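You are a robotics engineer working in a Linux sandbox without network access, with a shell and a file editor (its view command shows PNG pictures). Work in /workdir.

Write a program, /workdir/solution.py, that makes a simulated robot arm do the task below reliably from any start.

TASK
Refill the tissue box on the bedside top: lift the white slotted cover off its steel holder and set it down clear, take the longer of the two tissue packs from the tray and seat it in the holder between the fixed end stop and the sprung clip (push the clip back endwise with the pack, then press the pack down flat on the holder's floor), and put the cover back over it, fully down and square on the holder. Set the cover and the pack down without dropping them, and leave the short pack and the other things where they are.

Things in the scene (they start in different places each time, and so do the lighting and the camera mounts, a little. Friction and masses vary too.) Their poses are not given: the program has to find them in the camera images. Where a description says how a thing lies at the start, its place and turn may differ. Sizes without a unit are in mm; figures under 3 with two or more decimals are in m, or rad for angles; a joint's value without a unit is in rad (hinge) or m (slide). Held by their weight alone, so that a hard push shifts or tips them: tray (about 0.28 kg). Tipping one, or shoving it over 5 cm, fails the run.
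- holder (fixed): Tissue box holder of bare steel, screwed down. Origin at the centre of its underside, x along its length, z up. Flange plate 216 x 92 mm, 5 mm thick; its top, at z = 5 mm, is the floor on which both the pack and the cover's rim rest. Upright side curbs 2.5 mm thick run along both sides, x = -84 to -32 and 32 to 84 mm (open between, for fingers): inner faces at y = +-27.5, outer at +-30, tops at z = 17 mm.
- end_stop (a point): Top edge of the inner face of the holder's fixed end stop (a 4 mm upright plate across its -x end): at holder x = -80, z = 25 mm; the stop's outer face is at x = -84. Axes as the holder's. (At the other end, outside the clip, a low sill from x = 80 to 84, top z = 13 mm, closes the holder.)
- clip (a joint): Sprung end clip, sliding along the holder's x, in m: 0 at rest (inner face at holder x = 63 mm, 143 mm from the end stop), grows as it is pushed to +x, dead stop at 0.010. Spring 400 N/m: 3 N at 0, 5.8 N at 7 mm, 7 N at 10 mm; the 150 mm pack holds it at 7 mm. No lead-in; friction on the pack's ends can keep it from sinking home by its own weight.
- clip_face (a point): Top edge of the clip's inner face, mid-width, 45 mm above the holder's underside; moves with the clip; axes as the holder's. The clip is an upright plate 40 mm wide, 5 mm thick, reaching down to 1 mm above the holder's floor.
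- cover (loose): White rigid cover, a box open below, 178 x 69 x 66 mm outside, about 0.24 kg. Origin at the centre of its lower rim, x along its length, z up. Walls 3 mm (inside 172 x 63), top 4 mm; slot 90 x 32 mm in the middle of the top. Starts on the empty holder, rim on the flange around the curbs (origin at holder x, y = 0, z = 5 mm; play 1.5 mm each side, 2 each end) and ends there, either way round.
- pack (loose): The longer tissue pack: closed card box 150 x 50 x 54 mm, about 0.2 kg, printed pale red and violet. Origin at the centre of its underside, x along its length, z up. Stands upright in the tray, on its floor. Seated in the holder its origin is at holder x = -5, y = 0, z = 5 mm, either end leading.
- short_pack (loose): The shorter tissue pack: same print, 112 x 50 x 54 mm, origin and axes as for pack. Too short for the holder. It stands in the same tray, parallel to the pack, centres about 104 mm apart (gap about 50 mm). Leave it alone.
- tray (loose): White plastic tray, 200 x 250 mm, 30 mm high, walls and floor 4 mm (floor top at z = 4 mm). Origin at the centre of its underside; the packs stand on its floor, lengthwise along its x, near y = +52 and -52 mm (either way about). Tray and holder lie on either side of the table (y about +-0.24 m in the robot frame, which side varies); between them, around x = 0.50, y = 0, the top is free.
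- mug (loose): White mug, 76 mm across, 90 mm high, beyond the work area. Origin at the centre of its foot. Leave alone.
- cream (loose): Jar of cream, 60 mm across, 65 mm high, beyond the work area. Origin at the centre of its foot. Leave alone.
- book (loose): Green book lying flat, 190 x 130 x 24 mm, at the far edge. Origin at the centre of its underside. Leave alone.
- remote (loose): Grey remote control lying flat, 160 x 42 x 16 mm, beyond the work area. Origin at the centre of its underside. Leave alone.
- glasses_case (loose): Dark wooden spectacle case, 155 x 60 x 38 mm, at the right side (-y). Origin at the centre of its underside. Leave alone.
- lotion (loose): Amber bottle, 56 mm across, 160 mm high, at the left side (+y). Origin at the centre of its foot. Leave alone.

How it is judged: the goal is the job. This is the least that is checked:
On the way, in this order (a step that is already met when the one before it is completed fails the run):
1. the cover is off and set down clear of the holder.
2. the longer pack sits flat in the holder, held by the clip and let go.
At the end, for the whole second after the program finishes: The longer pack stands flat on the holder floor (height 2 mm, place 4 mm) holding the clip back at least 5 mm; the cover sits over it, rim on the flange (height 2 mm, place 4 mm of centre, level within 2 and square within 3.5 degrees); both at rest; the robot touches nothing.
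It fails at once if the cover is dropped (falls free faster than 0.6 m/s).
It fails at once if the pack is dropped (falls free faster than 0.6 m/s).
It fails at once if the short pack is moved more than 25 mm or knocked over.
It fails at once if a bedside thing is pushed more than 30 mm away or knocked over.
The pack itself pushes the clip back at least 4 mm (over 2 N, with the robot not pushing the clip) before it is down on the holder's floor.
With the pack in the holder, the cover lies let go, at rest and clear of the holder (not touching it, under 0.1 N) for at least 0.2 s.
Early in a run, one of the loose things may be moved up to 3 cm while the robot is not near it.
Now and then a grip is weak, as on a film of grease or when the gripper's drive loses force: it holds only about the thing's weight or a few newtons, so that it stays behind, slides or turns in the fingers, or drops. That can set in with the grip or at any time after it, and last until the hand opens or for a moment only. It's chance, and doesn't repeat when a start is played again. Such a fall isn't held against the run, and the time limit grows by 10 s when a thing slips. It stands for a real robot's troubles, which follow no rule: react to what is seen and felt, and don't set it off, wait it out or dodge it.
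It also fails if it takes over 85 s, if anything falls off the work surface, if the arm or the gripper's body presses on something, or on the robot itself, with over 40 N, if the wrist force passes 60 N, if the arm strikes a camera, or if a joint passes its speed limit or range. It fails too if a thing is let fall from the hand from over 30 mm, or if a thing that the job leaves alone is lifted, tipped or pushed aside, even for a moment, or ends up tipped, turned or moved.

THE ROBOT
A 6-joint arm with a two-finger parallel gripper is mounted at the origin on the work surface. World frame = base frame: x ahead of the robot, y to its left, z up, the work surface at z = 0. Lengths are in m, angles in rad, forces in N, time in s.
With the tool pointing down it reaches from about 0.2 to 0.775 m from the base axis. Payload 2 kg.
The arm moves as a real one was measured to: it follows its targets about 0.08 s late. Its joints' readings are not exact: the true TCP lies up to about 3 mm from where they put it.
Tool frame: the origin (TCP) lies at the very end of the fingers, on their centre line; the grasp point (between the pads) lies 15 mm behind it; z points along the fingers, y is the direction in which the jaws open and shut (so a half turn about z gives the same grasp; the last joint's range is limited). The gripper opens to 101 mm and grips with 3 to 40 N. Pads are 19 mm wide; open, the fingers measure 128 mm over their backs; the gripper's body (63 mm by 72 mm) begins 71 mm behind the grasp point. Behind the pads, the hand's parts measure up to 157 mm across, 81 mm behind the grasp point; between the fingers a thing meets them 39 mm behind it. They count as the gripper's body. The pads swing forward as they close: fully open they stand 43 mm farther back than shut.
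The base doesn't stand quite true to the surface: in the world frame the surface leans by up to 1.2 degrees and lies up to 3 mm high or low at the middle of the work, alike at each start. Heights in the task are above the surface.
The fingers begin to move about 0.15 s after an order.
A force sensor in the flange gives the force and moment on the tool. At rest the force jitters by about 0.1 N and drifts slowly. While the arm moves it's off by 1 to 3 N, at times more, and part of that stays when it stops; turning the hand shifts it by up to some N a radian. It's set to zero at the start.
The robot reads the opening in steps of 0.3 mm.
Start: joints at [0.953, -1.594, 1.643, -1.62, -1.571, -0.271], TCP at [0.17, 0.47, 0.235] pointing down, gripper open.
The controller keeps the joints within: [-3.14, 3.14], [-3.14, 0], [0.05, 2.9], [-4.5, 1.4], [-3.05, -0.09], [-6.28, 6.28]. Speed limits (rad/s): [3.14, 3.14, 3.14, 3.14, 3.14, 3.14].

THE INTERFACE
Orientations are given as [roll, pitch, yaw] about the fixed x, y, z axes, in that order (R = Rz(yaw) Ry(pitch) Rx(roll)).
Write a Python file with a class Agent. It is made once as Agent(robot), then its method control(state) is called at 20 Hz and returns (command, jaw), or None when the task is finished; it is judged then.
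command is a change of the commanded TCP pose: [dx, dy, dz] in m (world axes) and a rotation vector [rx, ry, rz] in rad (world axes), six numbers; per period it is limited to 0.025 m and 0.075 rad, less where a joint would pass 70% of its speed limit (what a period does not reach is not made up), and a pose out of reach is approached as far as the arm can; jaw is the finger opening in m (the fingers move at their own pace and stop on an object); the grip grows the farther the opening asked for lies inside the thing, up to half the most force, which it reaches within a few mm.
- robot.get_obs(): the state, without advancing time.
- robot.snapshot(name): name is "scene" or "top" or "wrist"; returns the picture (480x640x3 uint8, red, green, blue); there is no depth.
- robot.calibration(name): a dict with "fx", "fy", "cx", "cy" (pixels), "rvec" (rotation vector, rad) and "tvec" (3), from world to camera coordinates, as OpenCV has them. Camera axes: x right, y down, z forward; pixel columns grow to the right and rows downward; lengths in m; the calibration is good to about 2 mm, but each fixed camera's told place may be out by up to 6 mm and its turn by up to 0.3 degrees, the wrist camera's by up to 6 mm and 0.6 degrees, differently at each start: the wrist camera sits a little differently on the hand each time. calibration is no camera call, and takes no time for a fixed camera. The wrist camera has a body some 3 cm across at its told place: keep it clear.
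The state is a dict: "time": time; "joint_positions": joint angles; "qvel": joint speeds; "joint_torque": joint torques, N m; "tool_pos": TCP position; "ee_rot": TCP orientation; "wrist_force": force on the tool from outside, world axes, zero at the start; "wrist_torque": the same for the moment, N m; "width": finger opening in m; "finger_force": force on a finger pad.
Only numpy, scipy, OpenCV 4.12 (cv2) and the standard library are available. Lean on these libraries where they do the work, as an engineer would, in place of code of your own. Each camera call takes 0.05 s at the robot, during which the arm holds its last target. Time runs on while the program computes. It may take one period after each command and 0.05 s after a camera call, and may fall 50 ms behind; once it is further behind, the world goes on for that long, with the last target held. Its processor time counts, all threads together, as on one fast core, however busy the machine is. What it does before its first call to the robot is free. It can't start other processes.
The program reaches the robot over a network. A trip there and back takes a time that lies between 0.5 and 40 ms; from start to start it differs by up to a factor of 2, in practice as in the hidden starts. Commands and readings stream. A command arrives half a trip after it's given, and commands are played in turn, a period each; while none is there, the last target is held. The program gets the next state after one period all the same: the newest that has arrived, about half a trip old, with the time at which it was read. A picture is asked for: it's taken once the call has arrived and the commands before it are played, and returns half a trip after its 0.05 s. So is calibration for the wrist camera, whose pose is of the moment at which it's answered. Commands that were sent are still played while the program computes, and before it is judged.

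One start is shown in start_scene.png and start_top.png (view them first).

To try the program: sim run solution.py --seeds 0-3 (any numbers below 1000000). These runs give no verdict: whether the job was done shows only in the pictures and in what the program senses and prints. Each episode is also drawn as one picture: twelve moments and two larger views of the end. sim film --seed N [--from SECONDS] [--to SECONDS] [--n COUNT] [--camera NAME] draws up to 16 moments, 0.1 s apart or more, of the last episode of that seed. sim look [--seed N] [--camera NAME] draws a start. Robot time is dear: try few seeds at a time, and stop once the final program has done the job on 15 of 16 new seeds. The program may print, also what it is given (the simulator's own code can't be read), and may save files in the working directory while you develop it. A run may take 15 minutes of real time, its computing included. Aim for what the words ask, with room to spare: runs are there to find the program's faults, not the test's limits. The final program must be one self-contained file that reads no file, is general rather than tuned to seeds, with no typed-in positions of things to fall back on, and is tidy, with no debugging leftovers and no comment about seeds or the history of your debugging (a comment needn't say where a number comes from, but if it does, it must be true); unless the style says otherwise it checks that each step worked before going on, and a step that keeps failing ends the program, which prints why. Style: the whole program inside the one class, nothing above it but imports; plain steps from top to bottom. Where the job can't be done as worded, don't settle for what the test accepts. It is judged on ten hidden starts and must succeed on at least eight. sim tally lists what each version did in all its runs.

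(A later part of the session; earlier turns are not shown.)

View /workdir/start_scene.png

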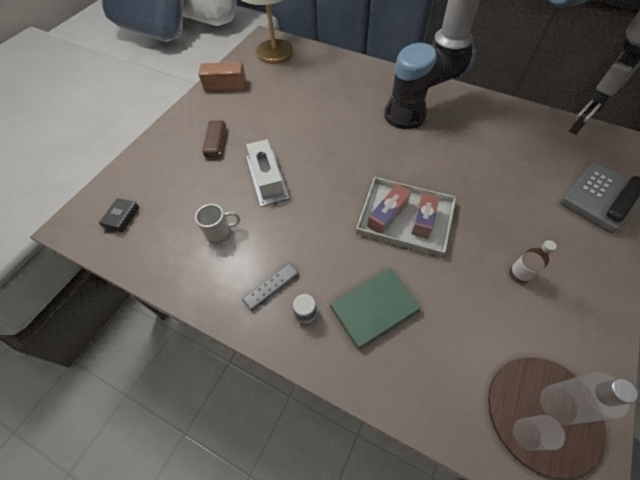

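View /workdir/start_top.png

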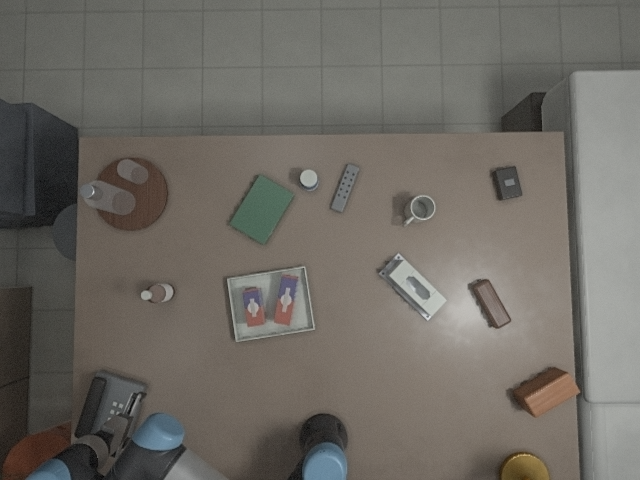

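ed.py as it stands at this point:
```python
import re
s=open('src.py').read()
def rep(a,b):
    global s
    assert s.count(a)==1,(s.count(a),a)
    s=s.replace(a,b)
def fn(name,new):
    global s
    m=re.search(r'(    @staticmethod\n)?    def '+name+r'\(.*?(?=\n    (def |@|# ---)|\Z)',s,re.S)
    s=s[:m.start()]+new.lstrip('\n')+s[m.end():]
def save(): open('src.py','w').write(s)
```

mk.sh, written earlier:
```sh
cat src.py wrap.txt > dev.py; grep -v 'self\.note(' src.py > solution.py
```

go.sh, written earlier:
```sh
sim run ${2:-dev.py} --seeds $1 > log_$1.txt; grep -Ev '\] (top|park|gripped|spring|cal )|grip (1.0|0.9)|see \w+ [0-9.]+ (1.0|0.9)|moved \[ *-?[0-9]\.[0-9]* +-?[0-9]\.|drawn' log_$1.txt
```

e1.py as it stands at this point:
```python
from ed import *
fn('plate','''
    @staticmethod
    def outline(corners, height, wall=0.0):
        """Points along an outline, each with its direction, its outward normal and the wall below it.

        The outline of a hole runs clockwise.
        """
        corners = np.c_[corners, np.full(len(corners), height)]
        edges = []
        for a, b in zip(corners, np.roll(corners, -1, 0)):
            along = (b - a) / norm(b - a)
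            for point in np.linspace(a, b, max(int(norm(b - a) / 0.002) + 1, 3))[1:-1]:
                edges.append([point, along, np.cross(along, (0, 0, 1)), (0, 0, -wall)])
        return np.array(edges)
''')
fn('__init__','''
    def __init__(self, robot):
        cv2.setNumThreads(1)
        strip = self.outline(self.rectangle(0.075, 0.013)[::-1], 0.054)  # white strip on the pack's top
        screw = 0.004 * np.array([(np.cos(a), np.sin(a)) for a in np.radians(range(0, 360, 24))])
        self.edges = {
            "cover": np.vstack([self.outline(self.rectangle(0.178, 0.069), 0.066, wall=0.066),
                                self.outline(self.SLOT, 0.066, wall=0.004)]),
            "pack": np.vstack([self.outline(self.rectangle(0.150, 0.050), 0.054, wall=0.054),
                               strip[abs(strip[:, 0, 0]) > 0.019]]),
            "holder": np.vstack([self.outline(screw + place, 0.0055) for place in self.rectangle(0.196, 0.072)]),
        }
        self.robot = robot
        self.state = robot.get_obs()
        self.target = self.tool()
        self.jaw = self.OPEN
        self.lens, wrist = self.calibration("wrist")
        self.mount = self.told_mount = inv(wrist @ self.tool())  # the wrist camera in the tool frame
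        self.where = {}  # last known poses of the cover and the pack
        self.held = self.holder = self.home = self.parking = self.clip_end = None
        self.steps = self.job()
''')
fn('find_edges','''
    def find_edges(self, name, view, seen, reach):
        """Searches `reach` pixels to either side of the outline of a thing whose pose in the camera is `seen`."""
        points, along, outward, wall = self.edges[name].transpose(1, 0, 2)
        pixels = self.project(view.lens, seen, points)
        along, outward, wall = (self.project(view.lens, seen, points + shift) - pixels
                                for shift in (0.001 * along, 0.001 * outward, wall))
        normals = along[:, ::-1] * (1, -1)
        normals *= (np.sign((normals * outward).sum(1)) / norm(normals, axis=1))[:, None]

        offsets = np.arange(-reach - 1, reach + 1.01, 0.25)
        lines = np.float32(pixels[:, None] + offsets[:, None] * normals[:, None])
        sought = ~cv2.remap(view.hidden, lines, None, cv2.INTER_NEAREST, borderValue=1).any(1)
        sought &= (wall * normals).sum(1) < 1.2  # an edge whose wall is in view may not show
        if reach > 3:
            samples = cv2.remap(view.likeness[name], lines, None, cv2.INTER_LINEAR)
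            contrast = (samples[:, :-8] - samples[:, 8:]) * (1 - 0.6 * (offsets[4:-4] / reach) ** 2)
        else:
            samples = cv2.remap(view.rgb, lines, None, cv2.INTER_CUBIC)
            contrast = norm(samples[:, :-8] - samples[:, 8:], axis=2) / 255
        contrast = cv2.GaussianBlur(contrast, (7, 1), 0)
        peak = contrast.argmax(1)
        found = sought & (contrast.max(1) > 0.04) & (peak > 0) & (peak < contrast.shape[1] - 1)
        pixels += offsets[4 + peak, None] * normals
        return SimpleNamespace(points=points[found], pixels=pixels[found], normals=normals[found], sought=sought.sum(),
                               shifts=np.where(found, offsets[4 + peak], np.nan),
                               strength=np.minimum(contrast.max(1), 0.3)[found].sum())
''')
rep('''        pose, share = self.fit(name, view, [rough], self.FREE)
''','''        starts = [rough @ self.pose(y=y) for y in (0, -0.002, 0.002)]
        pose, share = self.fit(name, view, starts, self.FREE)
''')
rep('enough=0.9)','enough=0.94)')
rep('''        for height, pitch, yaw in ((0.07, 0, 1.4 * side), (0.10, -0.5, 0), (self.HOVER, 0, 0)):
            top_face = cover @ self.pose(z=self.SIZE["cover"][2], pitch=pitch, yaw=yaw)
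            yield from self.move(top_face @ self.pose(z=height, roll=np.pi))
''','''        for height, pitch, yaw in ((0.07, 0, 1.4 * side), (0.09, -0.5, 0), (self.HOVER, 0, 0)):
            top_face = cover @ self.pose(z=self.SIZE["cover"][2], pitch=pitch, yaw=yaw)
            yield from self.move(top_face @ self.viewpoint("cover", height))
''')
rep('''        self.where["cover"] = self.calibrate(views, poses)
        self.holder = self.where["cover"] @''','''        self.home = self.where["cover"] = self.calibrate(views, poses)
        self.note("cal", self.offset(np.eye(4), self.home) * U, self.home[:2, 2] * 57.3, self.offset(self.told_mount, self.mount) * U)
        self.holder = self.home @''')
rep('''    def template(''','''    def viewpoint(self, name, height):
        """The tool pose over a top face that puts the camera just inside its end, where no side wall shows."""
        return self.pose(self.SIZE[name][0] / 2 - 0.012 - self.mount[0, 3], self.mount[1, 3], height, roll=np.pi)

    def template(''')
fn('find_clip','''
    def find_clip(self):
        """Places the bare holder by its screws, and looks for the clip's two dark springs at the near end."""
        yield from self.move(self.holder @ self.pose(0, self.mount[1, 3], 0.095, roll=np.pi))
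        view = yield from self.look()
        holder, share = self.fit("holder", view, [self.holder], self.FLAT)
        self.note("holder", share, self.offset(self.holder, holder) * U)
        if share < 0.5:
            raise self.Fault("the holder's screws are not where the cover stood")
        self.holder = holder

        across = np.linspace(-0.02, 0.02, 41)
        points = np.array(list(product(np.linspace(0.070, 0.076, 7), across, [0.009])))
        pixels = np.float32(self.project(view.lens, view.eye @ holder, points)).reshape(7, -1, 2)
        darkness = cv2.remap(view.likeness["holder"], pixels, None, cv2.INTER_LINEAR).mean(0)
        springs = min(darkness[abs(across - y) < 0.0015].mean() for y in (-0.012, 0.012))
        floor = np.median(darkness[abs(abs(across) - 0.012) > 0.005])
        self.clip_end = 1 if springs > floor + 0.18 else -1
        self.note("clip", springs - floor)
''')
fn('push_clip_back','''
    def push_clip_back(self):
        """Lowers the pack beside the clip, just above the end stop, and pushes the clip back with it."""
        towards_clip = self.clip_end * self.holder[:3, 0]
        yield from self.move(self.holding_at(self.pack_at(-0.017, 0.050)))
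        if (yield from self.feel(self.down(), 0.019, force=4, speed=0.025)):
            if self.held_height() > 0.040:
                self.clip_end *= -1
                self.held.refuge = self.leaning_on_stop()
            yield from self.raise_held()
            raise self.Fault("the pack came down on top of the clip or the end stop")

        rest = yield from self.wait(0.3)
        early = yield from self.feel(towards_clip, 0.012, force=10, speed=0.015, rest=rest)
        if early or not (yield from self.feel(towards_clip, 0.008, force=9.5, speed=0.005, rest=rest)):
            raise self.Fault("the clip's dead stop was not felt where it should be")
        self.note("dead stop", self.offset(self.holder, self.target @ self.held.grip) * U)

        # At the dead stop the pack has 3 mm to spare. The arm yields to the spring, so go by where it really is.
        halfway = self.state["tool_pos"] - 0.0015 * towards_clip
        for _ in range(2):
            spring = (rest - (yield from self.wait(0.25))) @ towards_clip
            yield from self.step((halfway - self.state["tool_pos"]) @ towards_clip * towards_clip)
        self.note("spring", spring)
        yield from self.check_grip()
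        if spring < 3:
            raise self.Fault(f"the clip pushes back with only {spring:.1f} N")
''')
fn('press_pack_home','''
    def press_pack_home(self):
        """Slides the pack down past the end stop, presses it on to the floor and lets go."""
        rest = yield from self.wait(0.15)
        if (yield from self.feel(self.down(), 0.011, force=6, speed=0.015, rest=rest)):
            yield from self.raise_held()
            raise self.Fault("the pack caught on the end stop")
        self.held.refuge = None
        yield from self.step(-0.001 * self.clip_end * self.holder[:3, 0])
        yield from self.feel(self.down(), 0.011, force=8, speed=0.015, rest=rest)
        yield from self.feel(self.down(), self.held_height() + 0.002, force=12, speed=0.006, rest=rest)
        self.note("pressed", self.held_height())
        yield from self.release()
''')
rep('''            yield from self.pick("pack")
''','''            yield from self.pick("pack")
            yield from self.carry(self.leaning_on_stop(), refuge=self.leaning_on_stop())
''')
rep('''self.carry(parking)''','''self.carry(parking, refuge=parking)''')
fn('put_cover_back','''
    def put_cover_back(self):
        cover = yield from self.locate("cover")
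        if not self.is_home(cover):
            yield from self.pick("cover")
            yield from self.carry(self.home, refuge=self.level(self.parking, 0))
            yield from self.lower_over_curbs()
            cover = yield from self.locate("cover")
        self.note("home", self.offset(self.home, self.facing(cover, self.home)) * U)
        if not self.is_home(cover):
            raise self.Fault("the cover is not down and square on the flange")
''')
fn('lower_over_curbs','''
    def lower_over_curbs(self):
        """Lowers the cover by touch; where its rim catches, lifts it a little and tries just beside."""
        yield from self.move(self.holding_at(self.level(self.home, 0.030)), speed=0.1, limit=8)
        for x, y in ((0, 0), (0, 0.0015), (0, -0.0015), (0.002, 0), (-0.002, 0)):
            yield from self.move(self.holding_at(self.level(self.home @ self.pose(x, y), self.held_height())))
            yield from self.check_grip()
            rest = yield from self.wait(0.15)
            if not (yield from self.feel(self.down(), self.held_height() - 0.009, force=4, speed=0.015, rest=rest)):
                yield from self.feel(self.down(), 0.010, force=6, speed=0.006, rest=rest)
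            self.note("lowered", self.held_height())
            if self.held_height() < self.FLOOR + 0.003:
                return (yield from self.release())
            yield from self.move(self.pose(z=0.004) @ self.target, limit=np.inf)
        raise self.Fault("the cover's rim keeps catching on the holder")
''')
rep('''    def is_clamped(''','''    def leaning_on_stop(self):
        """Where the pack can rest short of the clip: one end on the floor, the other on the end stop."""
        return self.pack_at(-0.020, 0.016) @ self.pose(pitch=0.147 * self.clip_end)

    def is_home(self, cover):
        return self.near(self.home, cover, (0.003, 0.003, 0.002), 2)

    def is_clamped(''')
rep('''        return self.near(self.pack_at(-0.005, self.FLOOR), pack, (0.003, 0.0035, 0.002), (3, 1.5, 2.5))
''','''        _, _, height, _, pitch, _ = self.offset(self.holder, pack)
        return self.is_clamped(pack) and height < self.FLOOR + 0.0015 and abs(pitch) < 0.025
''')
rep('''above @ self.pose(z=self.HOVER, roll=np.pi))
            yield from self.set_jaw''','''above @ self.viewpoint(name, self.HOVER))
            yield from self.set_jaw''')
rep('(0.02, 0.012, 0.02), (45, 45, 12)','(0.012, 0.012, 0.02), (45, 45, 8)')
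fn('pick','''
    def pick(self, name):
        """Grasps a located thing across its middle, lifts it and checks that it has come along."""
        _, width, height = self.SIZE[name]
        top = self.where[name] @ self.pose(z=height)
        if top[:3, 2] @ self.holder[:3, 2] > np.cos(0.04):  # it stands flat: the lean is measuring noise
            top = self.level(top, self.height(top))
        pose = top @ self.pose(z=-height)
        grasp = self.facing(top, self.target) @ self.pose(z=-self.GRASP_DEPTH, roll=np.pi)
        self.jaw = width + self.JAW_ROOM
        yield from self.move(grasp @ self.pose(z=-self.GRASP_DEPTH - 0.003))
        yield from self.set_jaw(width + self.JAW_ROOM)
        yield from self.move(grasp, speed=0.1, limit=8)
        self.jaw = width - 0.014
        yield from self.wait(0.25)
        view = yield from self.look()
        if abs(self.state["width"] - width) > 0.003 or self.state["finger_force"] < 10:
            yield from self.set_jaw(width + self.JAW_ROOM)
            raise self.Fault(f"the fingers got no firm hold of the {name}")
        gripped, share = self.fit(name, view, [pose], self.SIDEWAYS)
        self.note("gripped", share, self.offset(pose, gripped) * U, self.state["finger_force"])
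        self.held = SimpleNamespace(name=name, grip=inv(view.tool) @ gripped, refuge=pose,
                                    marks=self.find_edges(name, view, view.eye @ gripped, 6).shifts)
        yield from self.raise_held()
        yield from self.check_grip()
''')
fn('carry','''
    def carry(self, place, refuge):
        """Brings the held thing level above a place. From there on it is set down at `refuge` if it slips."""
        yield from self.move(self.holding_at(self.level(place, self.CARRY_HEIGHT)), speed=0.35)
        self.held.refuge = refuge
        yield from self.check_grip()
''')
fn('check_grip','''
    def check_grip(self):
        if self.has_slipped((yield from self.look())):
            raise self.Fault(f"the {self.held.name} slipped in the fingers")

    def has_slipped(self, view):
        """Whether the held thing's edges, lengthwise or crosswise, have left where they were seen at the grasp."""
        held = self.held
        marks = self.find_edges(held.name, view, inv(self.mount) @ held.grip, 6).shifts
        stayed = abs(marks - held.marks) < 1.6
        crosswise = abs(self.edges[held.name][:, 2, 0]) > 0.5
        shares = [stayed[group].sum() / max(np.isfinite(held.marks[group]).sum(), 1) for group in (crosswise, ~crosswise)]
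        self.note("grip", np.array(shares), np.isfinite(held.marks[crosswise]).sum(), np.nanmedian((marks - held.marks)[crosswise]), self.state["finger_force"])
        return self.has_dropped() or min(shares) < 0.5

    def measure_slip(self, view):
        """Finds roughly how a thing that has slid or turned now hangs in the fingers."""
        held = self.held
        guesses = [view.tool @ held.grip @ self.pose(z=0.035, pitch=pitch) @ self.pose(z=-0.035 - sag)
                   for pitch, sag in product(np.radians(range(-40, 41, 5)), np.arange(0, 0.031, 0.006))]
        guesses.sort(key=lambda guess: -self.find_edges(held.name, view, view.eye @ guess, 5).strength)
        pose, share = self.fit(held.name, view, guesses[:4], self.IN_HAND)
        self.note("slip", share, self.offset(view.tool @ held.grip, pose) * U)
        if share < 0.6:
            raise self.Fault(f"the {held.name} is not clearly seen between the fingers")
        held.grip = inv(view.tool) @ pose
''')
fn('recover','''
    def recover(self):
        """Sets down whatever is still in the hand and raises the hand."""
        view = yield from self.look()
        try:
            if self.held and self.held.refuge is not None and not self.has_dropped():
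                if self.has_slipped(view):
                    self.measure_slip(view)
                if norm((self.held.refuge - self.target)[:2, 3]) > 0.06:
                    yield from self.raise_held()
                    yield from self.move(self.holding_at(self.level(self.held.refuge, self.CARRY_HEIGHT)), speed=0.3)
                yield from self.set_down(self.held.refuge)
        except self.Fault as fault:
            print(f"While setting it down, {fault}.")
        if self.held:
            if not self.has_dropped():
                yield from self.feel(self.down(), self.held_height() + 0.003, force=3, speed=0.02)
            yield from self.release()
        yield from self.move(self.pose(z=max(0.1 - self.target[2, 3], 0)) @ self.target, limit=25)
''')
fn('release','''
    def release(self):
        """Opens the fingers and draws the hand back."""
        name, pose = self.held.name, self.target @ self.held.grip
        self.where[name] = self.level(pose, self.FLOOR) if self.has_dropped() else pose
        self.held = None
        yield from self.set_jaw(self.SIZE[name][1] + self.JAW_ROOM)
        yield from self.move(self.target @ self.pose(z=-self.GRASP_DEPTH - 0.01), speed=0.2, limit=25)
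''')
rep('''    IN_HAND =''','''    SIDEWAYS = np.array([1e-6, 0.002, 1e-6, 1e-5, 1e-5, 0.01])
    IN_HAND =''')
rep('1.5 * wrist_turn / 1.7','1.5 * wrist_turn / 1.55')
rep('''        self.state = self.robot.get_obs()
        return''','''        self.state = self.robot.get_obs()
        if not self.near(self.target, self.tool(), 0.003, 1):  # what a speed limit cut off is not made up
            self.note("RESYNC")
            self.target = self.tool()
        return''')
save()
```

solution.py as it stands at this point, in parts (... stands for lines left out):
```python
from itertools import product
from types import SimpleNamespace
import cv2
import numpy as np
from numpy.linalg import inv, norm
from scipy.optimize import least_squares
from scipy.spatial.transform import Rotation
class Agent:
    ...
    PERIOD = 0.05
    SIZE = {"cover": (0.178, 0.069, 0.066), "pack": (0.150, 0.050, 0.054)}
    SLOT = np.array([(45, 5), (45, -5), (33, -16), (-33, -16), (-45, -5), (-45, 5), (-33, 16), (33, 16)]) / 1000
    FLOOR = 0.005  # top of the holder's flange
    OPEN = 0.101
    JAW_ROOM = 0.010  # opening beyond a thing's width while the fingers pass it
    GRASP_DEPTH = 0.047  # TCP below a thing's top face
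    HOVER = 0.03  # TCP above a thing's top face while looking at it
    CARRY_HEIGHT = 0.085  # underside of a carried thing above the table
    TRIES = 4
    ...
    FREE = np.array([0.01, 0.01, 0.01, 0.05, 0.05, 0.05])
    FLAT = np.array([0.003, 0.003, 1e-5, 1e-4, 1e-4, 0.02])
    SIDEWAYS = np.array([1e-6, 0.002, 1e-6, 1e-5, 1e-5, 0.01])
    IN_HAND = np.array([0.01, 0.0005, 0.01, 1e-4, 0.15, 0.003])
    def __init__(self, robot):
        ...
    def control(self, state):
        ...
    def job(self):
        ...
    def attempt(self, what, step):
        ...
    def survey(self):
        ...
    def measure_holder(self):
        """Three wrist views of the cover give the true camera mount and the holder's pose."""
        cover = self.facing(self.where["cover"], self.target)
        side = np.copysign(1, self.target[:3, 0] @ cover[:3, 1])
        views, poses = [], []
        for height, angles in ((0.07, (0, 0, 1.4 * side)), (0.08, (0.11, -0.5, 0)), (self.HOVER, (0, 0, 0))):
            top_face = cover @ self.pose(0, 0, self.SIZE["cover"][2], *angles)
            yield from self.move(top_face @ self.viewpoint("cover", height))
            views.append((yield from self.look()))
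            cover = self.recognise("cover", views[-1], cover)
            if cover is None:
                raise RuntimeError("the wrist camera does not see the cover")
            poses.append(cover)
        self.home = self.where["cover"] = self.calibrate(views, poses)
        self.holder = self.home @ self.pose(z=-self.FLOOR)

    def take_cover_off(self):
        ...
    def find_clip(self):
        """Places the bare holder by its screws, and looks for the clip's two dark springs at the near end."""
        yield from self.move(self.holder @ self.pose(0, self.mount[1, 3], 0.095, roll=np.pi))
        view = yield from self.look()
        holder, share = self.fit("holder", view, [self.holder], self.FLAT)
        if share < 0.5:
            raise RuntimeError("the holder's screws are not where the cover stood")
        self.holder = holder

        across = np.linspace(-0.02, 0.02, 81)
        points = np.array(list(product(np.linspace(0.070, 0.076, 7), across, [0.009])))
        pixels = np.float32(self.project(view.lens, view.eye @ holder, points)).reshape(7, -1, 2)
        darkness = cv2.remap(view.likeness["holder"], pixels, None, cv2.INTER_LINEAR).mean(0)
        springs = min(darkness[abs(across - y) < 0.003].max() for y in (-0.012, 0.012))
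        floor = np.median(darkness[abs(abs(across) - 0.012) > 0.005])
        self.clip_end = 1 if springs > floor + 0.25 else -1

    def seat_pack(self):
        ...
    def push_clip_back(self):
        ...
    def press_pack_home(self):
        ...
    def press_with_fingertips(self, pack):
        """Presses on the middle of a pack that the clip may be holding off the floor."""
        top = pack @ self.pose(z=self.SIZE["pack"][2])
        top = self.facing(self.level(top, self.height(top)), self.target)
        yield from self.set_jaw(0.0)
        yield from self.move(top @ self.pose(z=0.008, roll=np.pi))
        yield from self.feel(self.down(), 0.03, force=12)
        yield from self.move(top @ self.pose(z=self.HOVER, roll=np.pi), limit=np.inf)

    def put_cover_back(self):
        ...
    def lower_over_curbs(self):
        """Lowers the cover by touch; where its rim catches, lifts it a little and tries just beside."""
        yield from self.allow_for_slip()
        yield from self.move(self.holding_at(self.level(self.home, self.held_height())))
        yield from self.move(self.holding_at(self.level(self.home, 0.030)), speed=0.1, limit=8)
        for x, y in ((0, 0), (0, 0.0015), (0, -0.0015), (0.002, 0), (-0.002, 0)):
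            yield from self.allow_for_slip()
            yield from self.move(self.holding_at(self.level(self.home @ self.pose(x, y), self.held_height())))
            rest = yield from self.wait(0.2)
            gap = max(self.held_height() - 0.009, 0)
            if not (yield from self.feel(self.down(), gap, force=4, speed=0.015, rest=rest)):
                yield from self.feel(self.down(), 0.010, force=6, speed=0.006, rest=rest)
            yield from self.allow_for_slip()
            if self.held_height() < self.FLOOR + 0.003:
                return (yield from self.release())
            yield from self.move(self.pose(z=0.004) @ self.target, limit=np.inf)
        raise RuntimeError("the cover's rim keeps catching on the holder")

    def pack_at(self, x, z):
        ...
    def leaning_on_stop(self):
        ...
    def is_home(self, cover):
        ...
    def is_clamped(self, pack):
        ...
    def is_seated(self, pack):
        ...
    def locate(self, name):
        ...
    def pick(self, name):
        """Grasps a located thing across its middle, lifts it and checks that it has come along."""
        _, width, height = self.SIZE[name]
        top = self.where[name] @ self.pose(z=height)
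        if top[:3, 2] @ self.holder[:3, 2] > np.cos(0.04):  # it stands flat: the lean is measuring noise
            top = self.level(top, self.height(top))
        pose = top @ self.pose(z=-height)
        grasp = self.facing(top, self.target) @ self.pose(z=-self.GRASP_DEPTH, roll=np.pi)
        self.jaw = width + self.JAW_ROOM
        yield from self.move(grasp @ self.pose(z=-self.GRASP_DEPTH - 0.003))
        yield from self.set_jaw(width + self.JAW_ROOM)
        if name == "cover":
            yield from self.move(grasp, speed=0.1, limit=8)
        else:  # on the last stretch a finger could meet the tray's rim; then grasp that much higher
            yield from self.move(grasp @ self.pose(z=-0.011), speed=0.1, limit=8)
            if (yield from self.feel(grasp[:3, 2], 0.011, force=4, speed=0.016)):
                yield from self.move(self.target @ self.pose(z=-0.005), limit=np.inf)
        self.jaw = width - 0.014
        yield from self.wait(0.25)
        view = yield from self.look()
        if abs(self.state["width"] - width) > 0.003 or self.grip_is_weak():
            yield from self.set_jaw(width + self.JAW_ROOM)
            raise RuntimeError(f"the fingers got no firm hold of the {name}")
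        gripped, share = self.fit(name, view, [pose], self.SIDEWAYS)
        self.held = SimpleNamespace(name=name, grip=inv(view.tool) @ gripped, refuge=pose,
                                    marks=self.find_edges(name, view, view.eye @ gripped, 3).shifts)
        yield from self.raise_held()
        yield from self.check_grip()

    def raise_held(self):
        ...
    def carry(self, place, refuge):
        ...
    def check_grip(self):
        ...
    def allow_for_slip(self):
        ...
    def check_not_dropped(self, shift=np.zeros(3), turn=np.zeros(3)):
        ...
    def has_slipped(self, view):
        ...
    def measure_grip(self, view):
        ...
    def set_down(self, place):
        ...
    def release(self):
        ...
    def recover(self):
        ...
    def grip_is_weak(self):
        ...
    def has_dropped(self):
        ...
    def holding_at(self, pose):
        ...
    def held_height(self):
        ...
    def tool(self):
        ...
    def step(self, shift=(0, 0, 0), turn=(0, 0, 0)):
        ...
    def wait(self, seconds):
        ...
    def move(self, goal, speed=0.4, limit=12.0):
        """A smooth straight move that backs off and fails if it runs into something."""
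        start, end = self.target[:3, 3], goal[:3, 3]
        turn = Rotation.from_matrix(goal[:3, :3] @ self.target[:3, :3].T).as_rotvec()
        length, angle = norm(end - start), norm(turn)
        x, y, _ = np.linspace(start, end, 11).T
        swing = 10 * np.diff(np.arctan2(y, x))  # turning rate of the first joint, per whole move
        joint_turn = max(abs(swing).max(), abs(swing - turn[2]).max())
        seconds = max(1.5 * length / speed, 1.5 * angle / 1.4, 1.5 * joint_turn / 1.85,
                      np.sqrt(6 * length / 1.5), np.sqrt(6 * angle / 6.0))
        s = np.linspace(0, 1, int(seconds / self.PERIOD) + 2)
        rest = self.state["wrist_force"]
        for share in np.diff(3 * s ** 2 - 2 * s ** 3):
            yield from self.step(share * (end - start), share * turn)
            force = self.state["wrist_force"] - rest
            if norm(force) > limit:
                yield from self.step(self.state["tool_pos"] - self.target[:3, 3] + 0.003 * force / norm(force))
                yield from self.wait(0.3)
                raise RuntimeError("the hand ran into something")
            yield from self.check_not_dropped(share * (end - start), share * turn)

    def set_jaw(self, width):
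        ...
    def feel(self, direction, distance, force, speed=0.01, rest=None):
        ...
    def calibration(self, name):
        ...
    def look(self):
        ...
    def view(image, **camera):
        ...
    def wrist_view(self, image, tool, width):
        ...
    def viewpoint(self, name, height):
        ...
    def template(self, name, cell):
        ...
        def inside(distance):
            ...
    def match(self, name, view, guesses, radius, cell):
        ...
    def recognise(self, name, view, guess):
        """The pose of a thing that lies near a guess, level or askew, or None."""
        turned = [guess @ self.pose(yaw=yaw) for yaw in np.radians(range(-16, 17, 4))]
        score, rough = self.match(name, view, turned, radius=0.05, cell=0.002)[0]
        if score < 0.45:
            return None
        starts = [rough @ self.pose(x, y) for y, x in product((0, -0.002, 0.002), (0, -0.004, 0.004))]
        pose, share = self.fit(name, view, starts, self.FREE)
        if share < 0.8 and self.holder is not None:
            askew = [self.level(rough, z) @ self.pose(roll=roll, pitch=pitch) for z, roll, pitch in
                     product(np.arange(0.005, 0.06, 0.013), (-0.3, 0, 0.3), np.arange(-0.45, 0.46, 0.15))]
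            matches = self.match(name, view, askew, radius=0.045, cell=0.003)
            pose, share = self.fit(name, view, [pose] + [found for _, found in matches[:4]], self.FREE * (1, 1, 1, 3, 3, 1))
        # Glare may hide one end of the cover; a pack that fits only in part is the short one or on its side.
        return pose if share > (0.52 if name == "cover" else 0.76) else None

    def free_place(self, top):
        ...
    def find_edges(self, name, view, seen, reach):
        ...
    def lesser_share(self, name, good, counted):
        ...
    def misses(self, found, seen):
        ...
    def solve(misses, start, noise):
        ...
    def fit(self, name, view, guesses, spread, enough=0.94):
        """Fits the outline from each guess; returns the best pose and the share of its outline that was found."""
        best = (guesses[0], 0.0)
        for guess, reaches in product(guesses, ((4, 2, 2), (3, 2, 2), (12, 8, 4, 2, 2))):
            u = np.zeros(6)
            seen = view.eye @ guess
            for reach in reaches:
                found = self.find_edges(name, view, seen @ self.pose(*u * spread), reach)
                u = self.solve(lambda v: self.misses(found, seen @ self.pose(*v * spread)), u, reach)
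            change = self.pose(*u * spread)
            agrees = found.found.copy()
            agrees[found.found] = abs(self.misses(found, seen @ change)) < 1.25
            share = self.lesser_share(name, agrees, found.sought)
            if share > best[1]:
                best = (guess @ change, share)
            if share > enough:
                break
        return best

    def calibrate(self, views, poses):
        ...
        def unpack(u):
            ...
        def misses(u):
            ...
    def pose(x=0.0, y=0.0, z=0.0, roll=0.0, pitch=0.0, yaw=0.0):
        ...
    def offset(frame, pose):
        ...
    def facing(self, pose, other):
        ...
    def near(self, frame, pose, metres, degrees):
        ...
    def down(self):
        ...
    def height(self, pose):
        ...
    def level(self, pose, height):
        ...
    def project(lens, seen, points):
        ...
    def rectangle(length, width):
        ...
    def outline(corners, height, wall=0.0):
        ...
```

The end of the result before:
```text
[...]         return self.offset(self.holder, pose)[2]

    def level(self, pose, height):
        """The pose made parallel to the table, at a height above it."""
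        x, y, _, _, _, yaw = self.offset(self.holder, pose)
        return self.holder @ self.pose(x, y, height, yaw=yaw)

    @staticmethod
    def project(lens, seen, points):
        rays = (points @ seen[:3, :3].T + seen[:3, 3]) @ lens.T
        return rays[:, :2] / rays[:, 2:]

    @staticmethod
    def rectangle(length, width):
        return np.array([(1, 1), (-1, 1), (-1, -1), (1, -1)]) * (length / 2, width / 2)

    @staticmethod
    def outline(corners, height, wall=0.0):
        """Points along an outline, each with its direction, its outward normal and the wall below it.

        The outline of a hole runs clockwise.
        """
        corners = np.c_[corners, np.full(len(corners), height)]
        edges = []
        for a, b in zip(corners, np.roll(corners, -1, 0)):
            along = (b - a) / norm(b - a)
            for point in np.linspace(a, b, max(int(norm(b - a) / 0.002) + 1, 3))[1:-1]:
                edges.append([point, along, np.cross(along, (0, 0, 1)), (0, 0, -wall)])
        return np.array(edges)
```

```bash
cd /workdir; cat > e9.py <<'E'
import ed
from ed import *
rep('if norm(force) > limit:','if norm(force) > limit and norm(force + rest) > norm(rest):')
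ed.s=ed.s.replace(', limit=np.inf','')
rep('''            pose, share = self.fit(name, view, [pose] + [found for _, found in matches[:4]], self.FREE * (1, 1, 1, 3, 3, 1))
''','''            pose, share = self.fit(name, view, [pose] + [found for _, found in matches[:4]], self.ASKEW)
''')
rep('''    FLAT =''','''    ASKEW = np.array([0.01, 0.01, 0.01, 0.15, 0.15, 0.05])
    FLAT =''')
rep('gripped, share = self.fit','gripped, _ = self.fit')
rep('self.note("gripped", share,','self.note("gripped", _,')
rep('''        springs = min(darkness''','''        springs = min(darkness''')
rep('''floor + 0.25 else -1
''','''floor + 0.25 else -1  # along the x axis of self.holder
''')
rep('''        pose = top @ self.pose(z=-height)
        grasp = self.facing(top, self.target) @ self.pose(z=-self.GRASP_DEPTH, roll=np.pi)
''','''        pose = top @ self.pose(z=-height)
        grasp = self.facing(top, self.target) @ self.pose(z=-self.GRASP_DEPTH, roll=np.pi)

''')
rep('''        self.jaw = width - 0.014
''','''
        self.jaw = width - 0.014
''')
rep('''        gripped, _ = self.fit''','''
        # grip: the thing's pose in the tool frame; marks: where its edges show in the wrist picture.
        gripped, _ = self.fit''')
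rep('''        self.holder = self.home @ self.pose(z=-self.FLOOR)
''','''        self.holder = self.home @ self.pose(z=-self.FLOOR)  # the cover starts centred on the flange
''')
rep('''        """Fits the outline from each guess; returns''','''        """Fits the outline from each guess; returns''')
save()
E
python3 e9.py; sh mk.sh; cat > inj3.txt <<'E'
def _fc(s):
    yield from Base.find_clip(s); s.clip_end*=-1
def _lo(s):
    h=s.home;s.home=h@s.pose(y=.0026)
    try: yield from Base.lower_over_curbs(s)
    finally: s.home=h
Agent.find_clip=_fc;Agent.lower_over_curbs=_lo
E
cat dev.py inj3.txt > inj3.py; sh go.sh 1 inj3.py
```

```text
seed 1: ran (59.98 s, 0.48 s of it while the program computed)
  peaks (forces smoothed over 0.04 s; joint_speed as a share of its limit): {'wrist_N': 17.83, 'joint_speed': 0.53}
  printed:
    [6.3] agree 0.9929
    [15.8] holder 1.0 [-0.07 -0.39 -0.   -0.   -0.   -0.01]
    [15.8] clip 0.4711
    At 25.5 s, could not seat the pack: the pack came down on top of the clip or the end stop.
    [25.8] grip 0.0 21.7257
    [25.8] slip 1.0 [ 0.91 -0.01  0.63 -0.    0.01  0.01]
    [38.5] dead stop [ -1.24   0.    31.     0.     0.   180.01]
    [42.8] pressed 0.0039 True False
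    [44.4] seated [-0.04 -0.12 -0.96 -0.17  0.18 -0.  ]
    [53.0] lowered 0.0167
    [54.3] lowered 0.0166
    [57.2] lowered 0.0048
    [58.6] home [ 0.03  0.85  0.11 -0.23 -0.09 -0.06]
    Done: the pack is seated and the cover is down.
    d/r_1799219872425412943.pk
1 run
```

```bash
cd /workdir; grep -c 'note\|\bU\b' solution.py; md5sum solution.py; sim run solution.py --seeds 100-107 | tee final1.txt
```

```text
0
71f20fdd5e55f3e5b80b7da13f1862c7  solution.py
seed 100: ran (45.11 s, 0.28 s of it while the program computed)
  peaks (forces smoothed over 0.04 s; joint_speed as a share of its limit): {'wrist_N': 22.39, 'joint_speed': 0.44}
  printed:
    Done: the pack is seated and the cover is down.
seed 101: ran (47.91 s, 1.23 s of it while the program computed)
  peaks (forces smoothed over 0.04 s; joint_speed as a share of its limit): {'wrist_N': 13.64, 'joint_speed': 0.46}
  printed:
    At 44.9 s, allowing for a slip of the cover.
    Done: the pack is seated and the cover is down.
seed 102: ran (45.81 s, 0.28 s of it while the program computed)
  peaks (forces smoothed over 0.04 s; joint_speed as a share of its limit): {'wrist_N': 14.53, 'joint_speed': 0.55}
  printed:
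    Done: the pack is seated and the cover is down.
seed 103: ran (51.84 s, 0.71 s of it while the program computed)
  peaks (forces smoothed over 0.04 s; joint_speed as a share of its limit): {'wrist_N': 14.78, 'joint_speed': 0.47}
  printed:
    At 21.3 s, could not seat the pack: the fingers got no firm hold of the pack.
    Done: the pack is seated and the cover is down.
seed 104: ran (43.93 s, 0.23 s of it while the program computed)
  peaks (forces smoothed over 0.04 s; joint_speed as a share of its limit): {'wrist_N': 14.45, 'joint_speed': 0.57}
  printed:
    Done: the pack is seated and the cover is down.
seed 105: ran (45.13 s, 0.25 s of it while the program computed)
  peaks (forces smoothed over 0.04 s; joint_speed as a share of its limit): {'wrist_N': 14.28, 'joint_speed': 0.53}
  printed:
    Done: the pack is seated and the cover is down.
seed 106: ran (46.47 s, 0.23 s of it while the program computed)
  peaks (forces smoothed over 0.04 s; joint_speed as a share of its limit): {'wrist_N': 12.46, 'joint_speed': 0.5}
  printed:
    Done: the pack is seated and the cover is down.
seed 107: ran (48.47 s, 0.85 s of it while the program computed)
  peaks (forces smoothed over 0.04 s; joint_speed as a share of its limit): {'wrist_N': 14.63, 'joint_speed': 0.57}
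  printed:
    At 36.0 s, could not put the cover back: the fingers got no firm hold of the cover.
    Done: the pack is seated and the cover is down.
seed 100 drawn, picture: /workdir/pics/film_43_100.png
seed 101 drawn, picture: /workdir/pics/film_43_101.png
seed 102 drawn, picture: /workdir/pics/film_43_102.png
seed 103 drawn, picture: /workdir/pics/film_43_103.png
seed 104 drawn, picture: /workdir/pics/film_43_104.png
seed 105 drawn, picture: /workdir/pics/film_43_105.png
seed 106 drawn, picture: /workdir/pics/film_43_106.png
seed 107 drawn, picture: /workdir/pics/film_43_107.png
8 run
```

```bash
cd /workdir; sim run solution.py --seeds 108-115 | tee final2.txt | grep -v drawn; sim tally; python3 -c "
import cv2,glob,numpy as np
ims=[cv2.resize(cv2.imread(glob.glob(f'pics/film_*_{s}.png')[0])[675:],None,fx=.55,fy=.55,interpolation=cv2.INTER_AREA) for s in range(100,116)]
ims+=[ims[0]*0]*2
cv2.imwrite('m.png',np.vstack([np.hstack(ims[i:i+3]) for i in range(0,18,3)]))"
```

View /workdir/m.png

```text
seed 108: ran (44.75 s, 0.3 s of it while the program computed)
  peaks (forces smoothed over 0.04 s; joint_speed as a share of its limit): {'wrist_N': 12.92, 'joint_speed': 0.5}
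  printed:
    Done: the pack is seated and the cover is down.
seed 109: ran (64.65 s, 1.43 s of it while the program computed)
  peaks (forces smoothed over 0.04 s; joint_speed as a share of its limit): {'wrist_N': 19.48, 'joint_speed': 0.59}
  printed:
    At 25.3 s, could not seat the pack: the pack slipped in the fingers.
    At 25.6 s, allowing for a slip of the pack.
    At 33.4 s, could not seat the pack: the pack slipped in the fingers.
    At 33.8 s, allowing for a slip of the pack.
    Done: the pack is seated and the cover is down.
seed 110: ran (46.11 s, 0.3 s of it while the program computed)
  peaks (forces smoothed over 0.04 s; joint_speed as a share of its limit): {'wrist_N': 19.86, 'joint_speed': 0.58}
  printed:
    Done: the pack is seated and the cover is down.
seed 111: ran (45.23 s, 0.35 s of it while the program computed)
  peaks (forces smoothed over 0.04 s; joint_speed as a share of its limit): {'wrist_N': 14.9, 'joint_speed': 0.55}
  printed:
    Done: the pack is seated and the cover is down.
seed 112: ran (43.93 s, 0.23 s of it while the program computed)
  peaks (forces smoothed over 0.04 s; joint_speed as a share of its limit): {'wrist_N': 14.52, 'joint_speed': 0.53}
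  printed:
    Done: the pack is seated and the cover is down.
seed 113: ran (45.04 s, 0.22 s of it while the program computed)
  peaks (forces smoothed over 0.04 s; joint_speed as a share of its limit): {'wrist_N': 20.71, 'joint_speed': 0.51}
  printed:
    Done: the pack is seated and the cover is down.
seed 114: ran (44.24 s, 0.3 s of it while the program computed)
  peaks (forces smoothed over 0.04 s; joint_speed as a share of its limit): {'wrist_N': 19.57, 'joint_speed': 0.53}
  printed:
    Done: the pack is seated and the cover is down.
seed 115: ran (46.84 s, 0.32 s of it while the program computed)
  peaks (forces smoothed over 0.04 s; joint_speed as a share of its limit): {'wrist_N': 14.97, 'joint_speed': 0.51}
  printed:
    Done: the pack is seated and the cover is down.
8 run
version 1, p0.py: 8 runs, on seeds 0-7; peak wrist force 0 N, highest fall 0 mm, largest shift of a thing to be left alone 0 mm
version 2, p1.py: 2 runs, on seeds 5-6; peak wrist force 1 N, highest fall 0 mm, largest shift of a thing to be left alone 0 mm
version 3, p2.py: 2 runs, on seeds 5-6; peak wrist force 40 N, highest fall 0 mm, largest shift of a thing to be left alone 0 mm
version 4, dev.py: 2 runs, on seeds 5-6; peak wrist force 23 N, highest fall 0 mm, largest shift of a thing to be left alone 0 mm
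version 5, dev.py: 4 runs, on seeds 2-5; peak wrist force 21 N, highest fall 0 mm, largest shift of a thing to be left alone 0 mm
version 6, devflip.py: 2 runs, on seeds 0-1; peak wrist force 18 N, highest fall 0 mm, largest shift of a thing to be left alone 0 mm
version 7, dev.py: 6 runs, on seeds 7-12; peak wrist force 26 N, highest fall 0 mm, largest shift of a thing to be left alone 0 mm
version 8, dev.py: 6 runs, on seeds 13-18; peak wrist force 25 N, highest fall 0 mm, largest shift of a thing to be left alone 0 mm
version 9, inj1.py: 1 runs, on seeds 11; peak wrist force 20 N, highest fall 2 mm, largest shift of a thing to be left alone 4 mm
version 10, inj2.py: 1 runs, on seeds 13; peak wrist force 22 N, highest fall 5 mm, largest shift of a thing to be left alone 0 mm
version 11, inj3.py: 1 runs, on seeds 1; peak wrist force 18 N, highest fall 0 mm, largest shift of a thing to be left alone 0 mm
version 12, solution.py as it stands: 16 runs, on seeds 100-115; peak wrist force 22 N, highest fall 0 mm, largest shift of a thing to be left alone 0 mm
```

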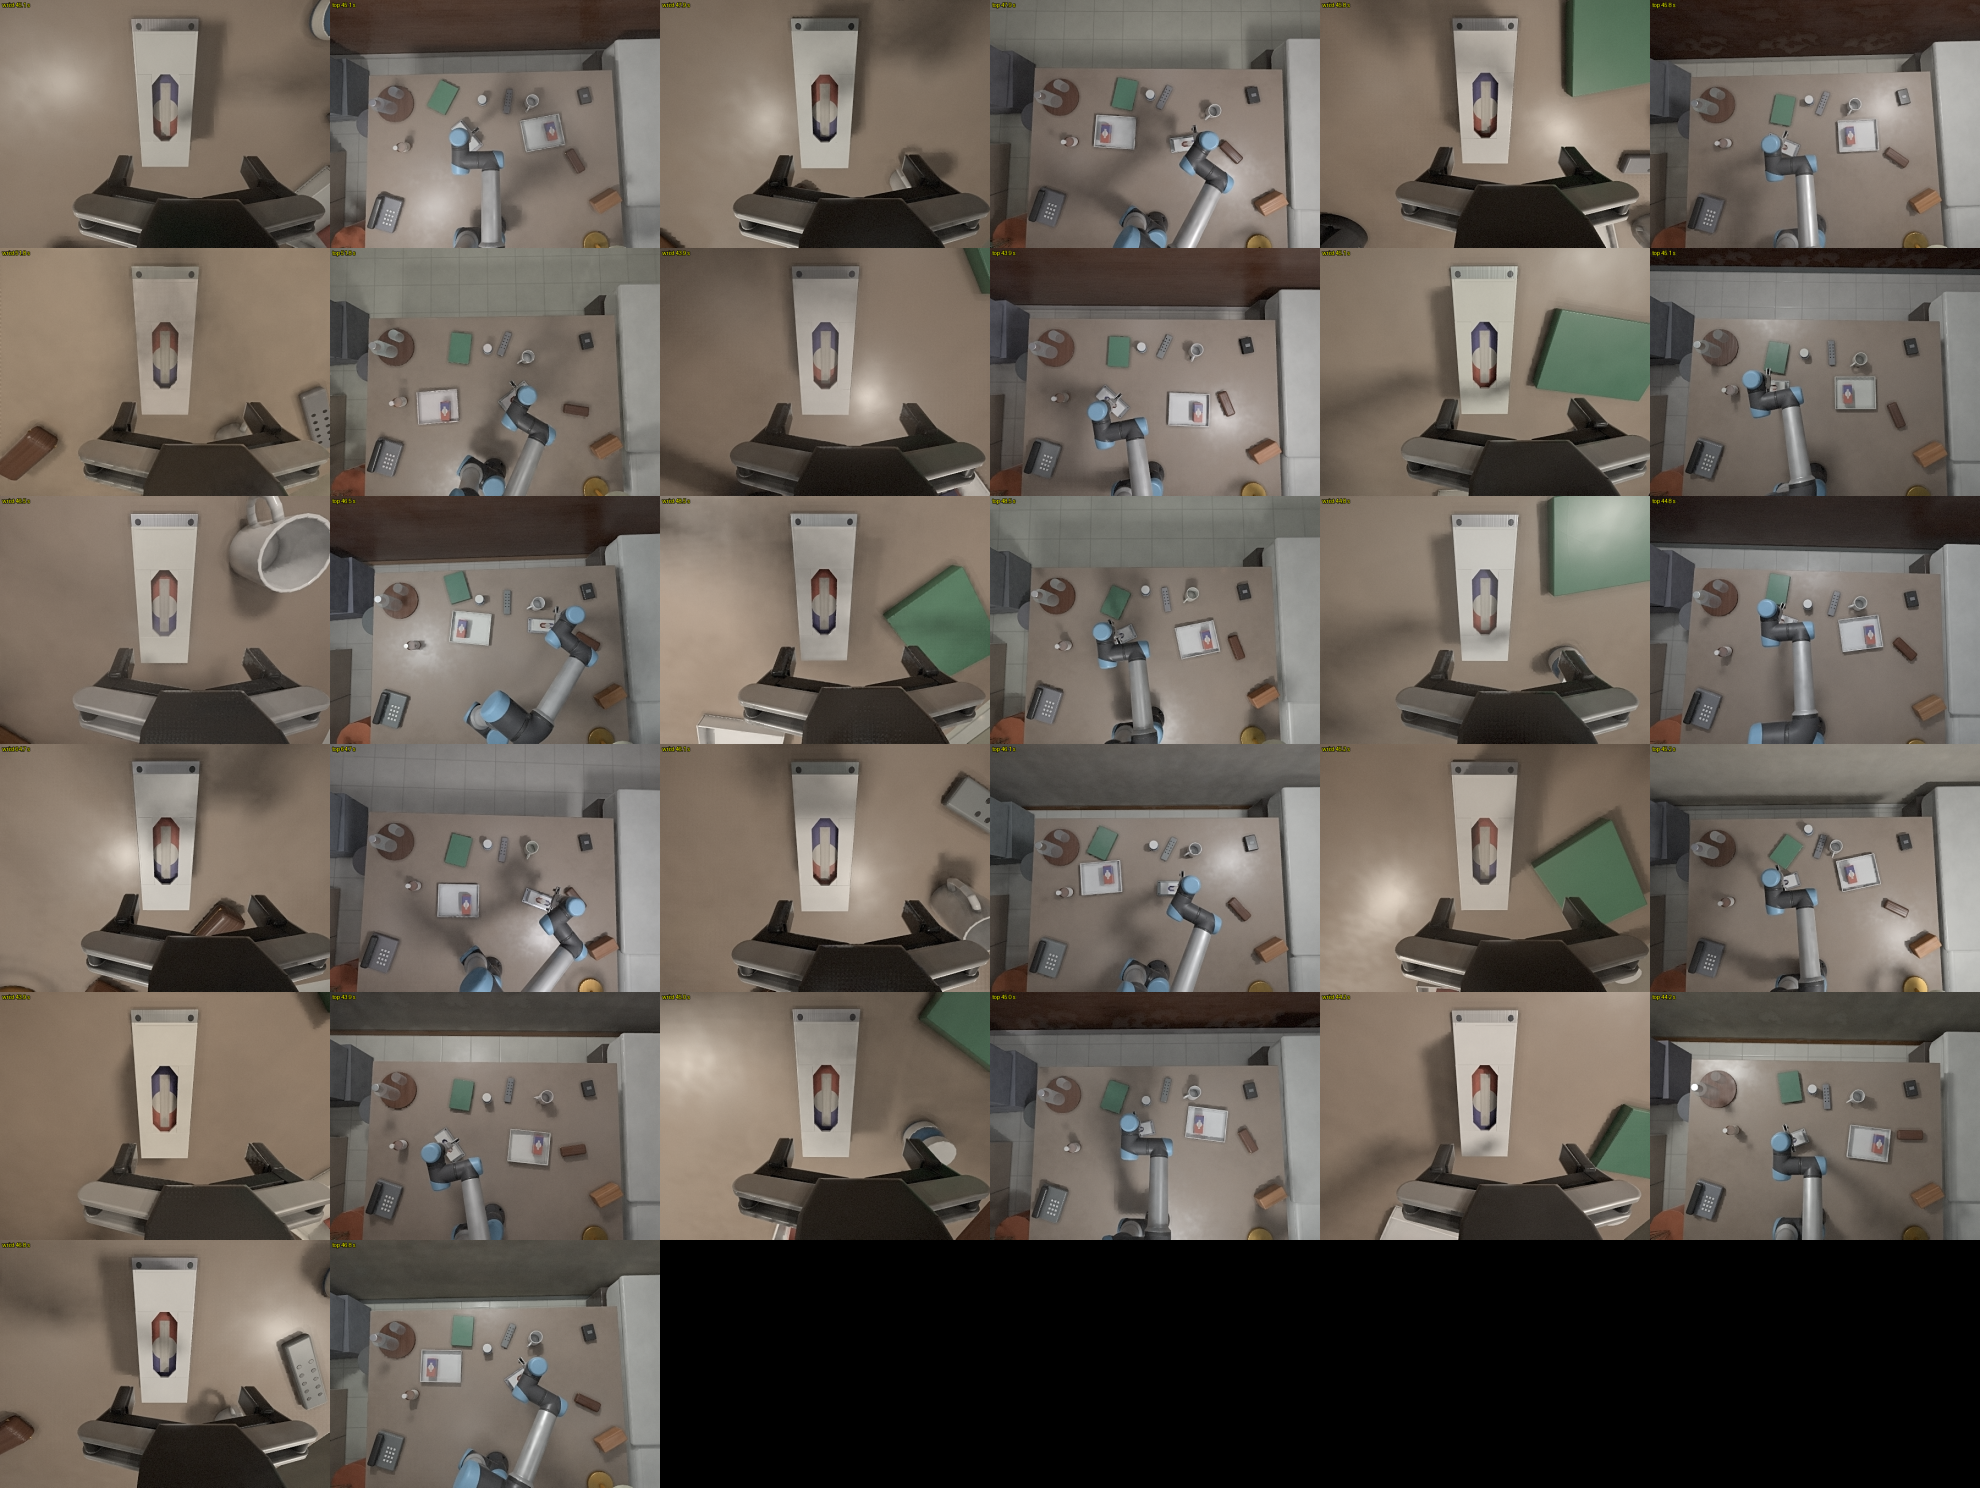

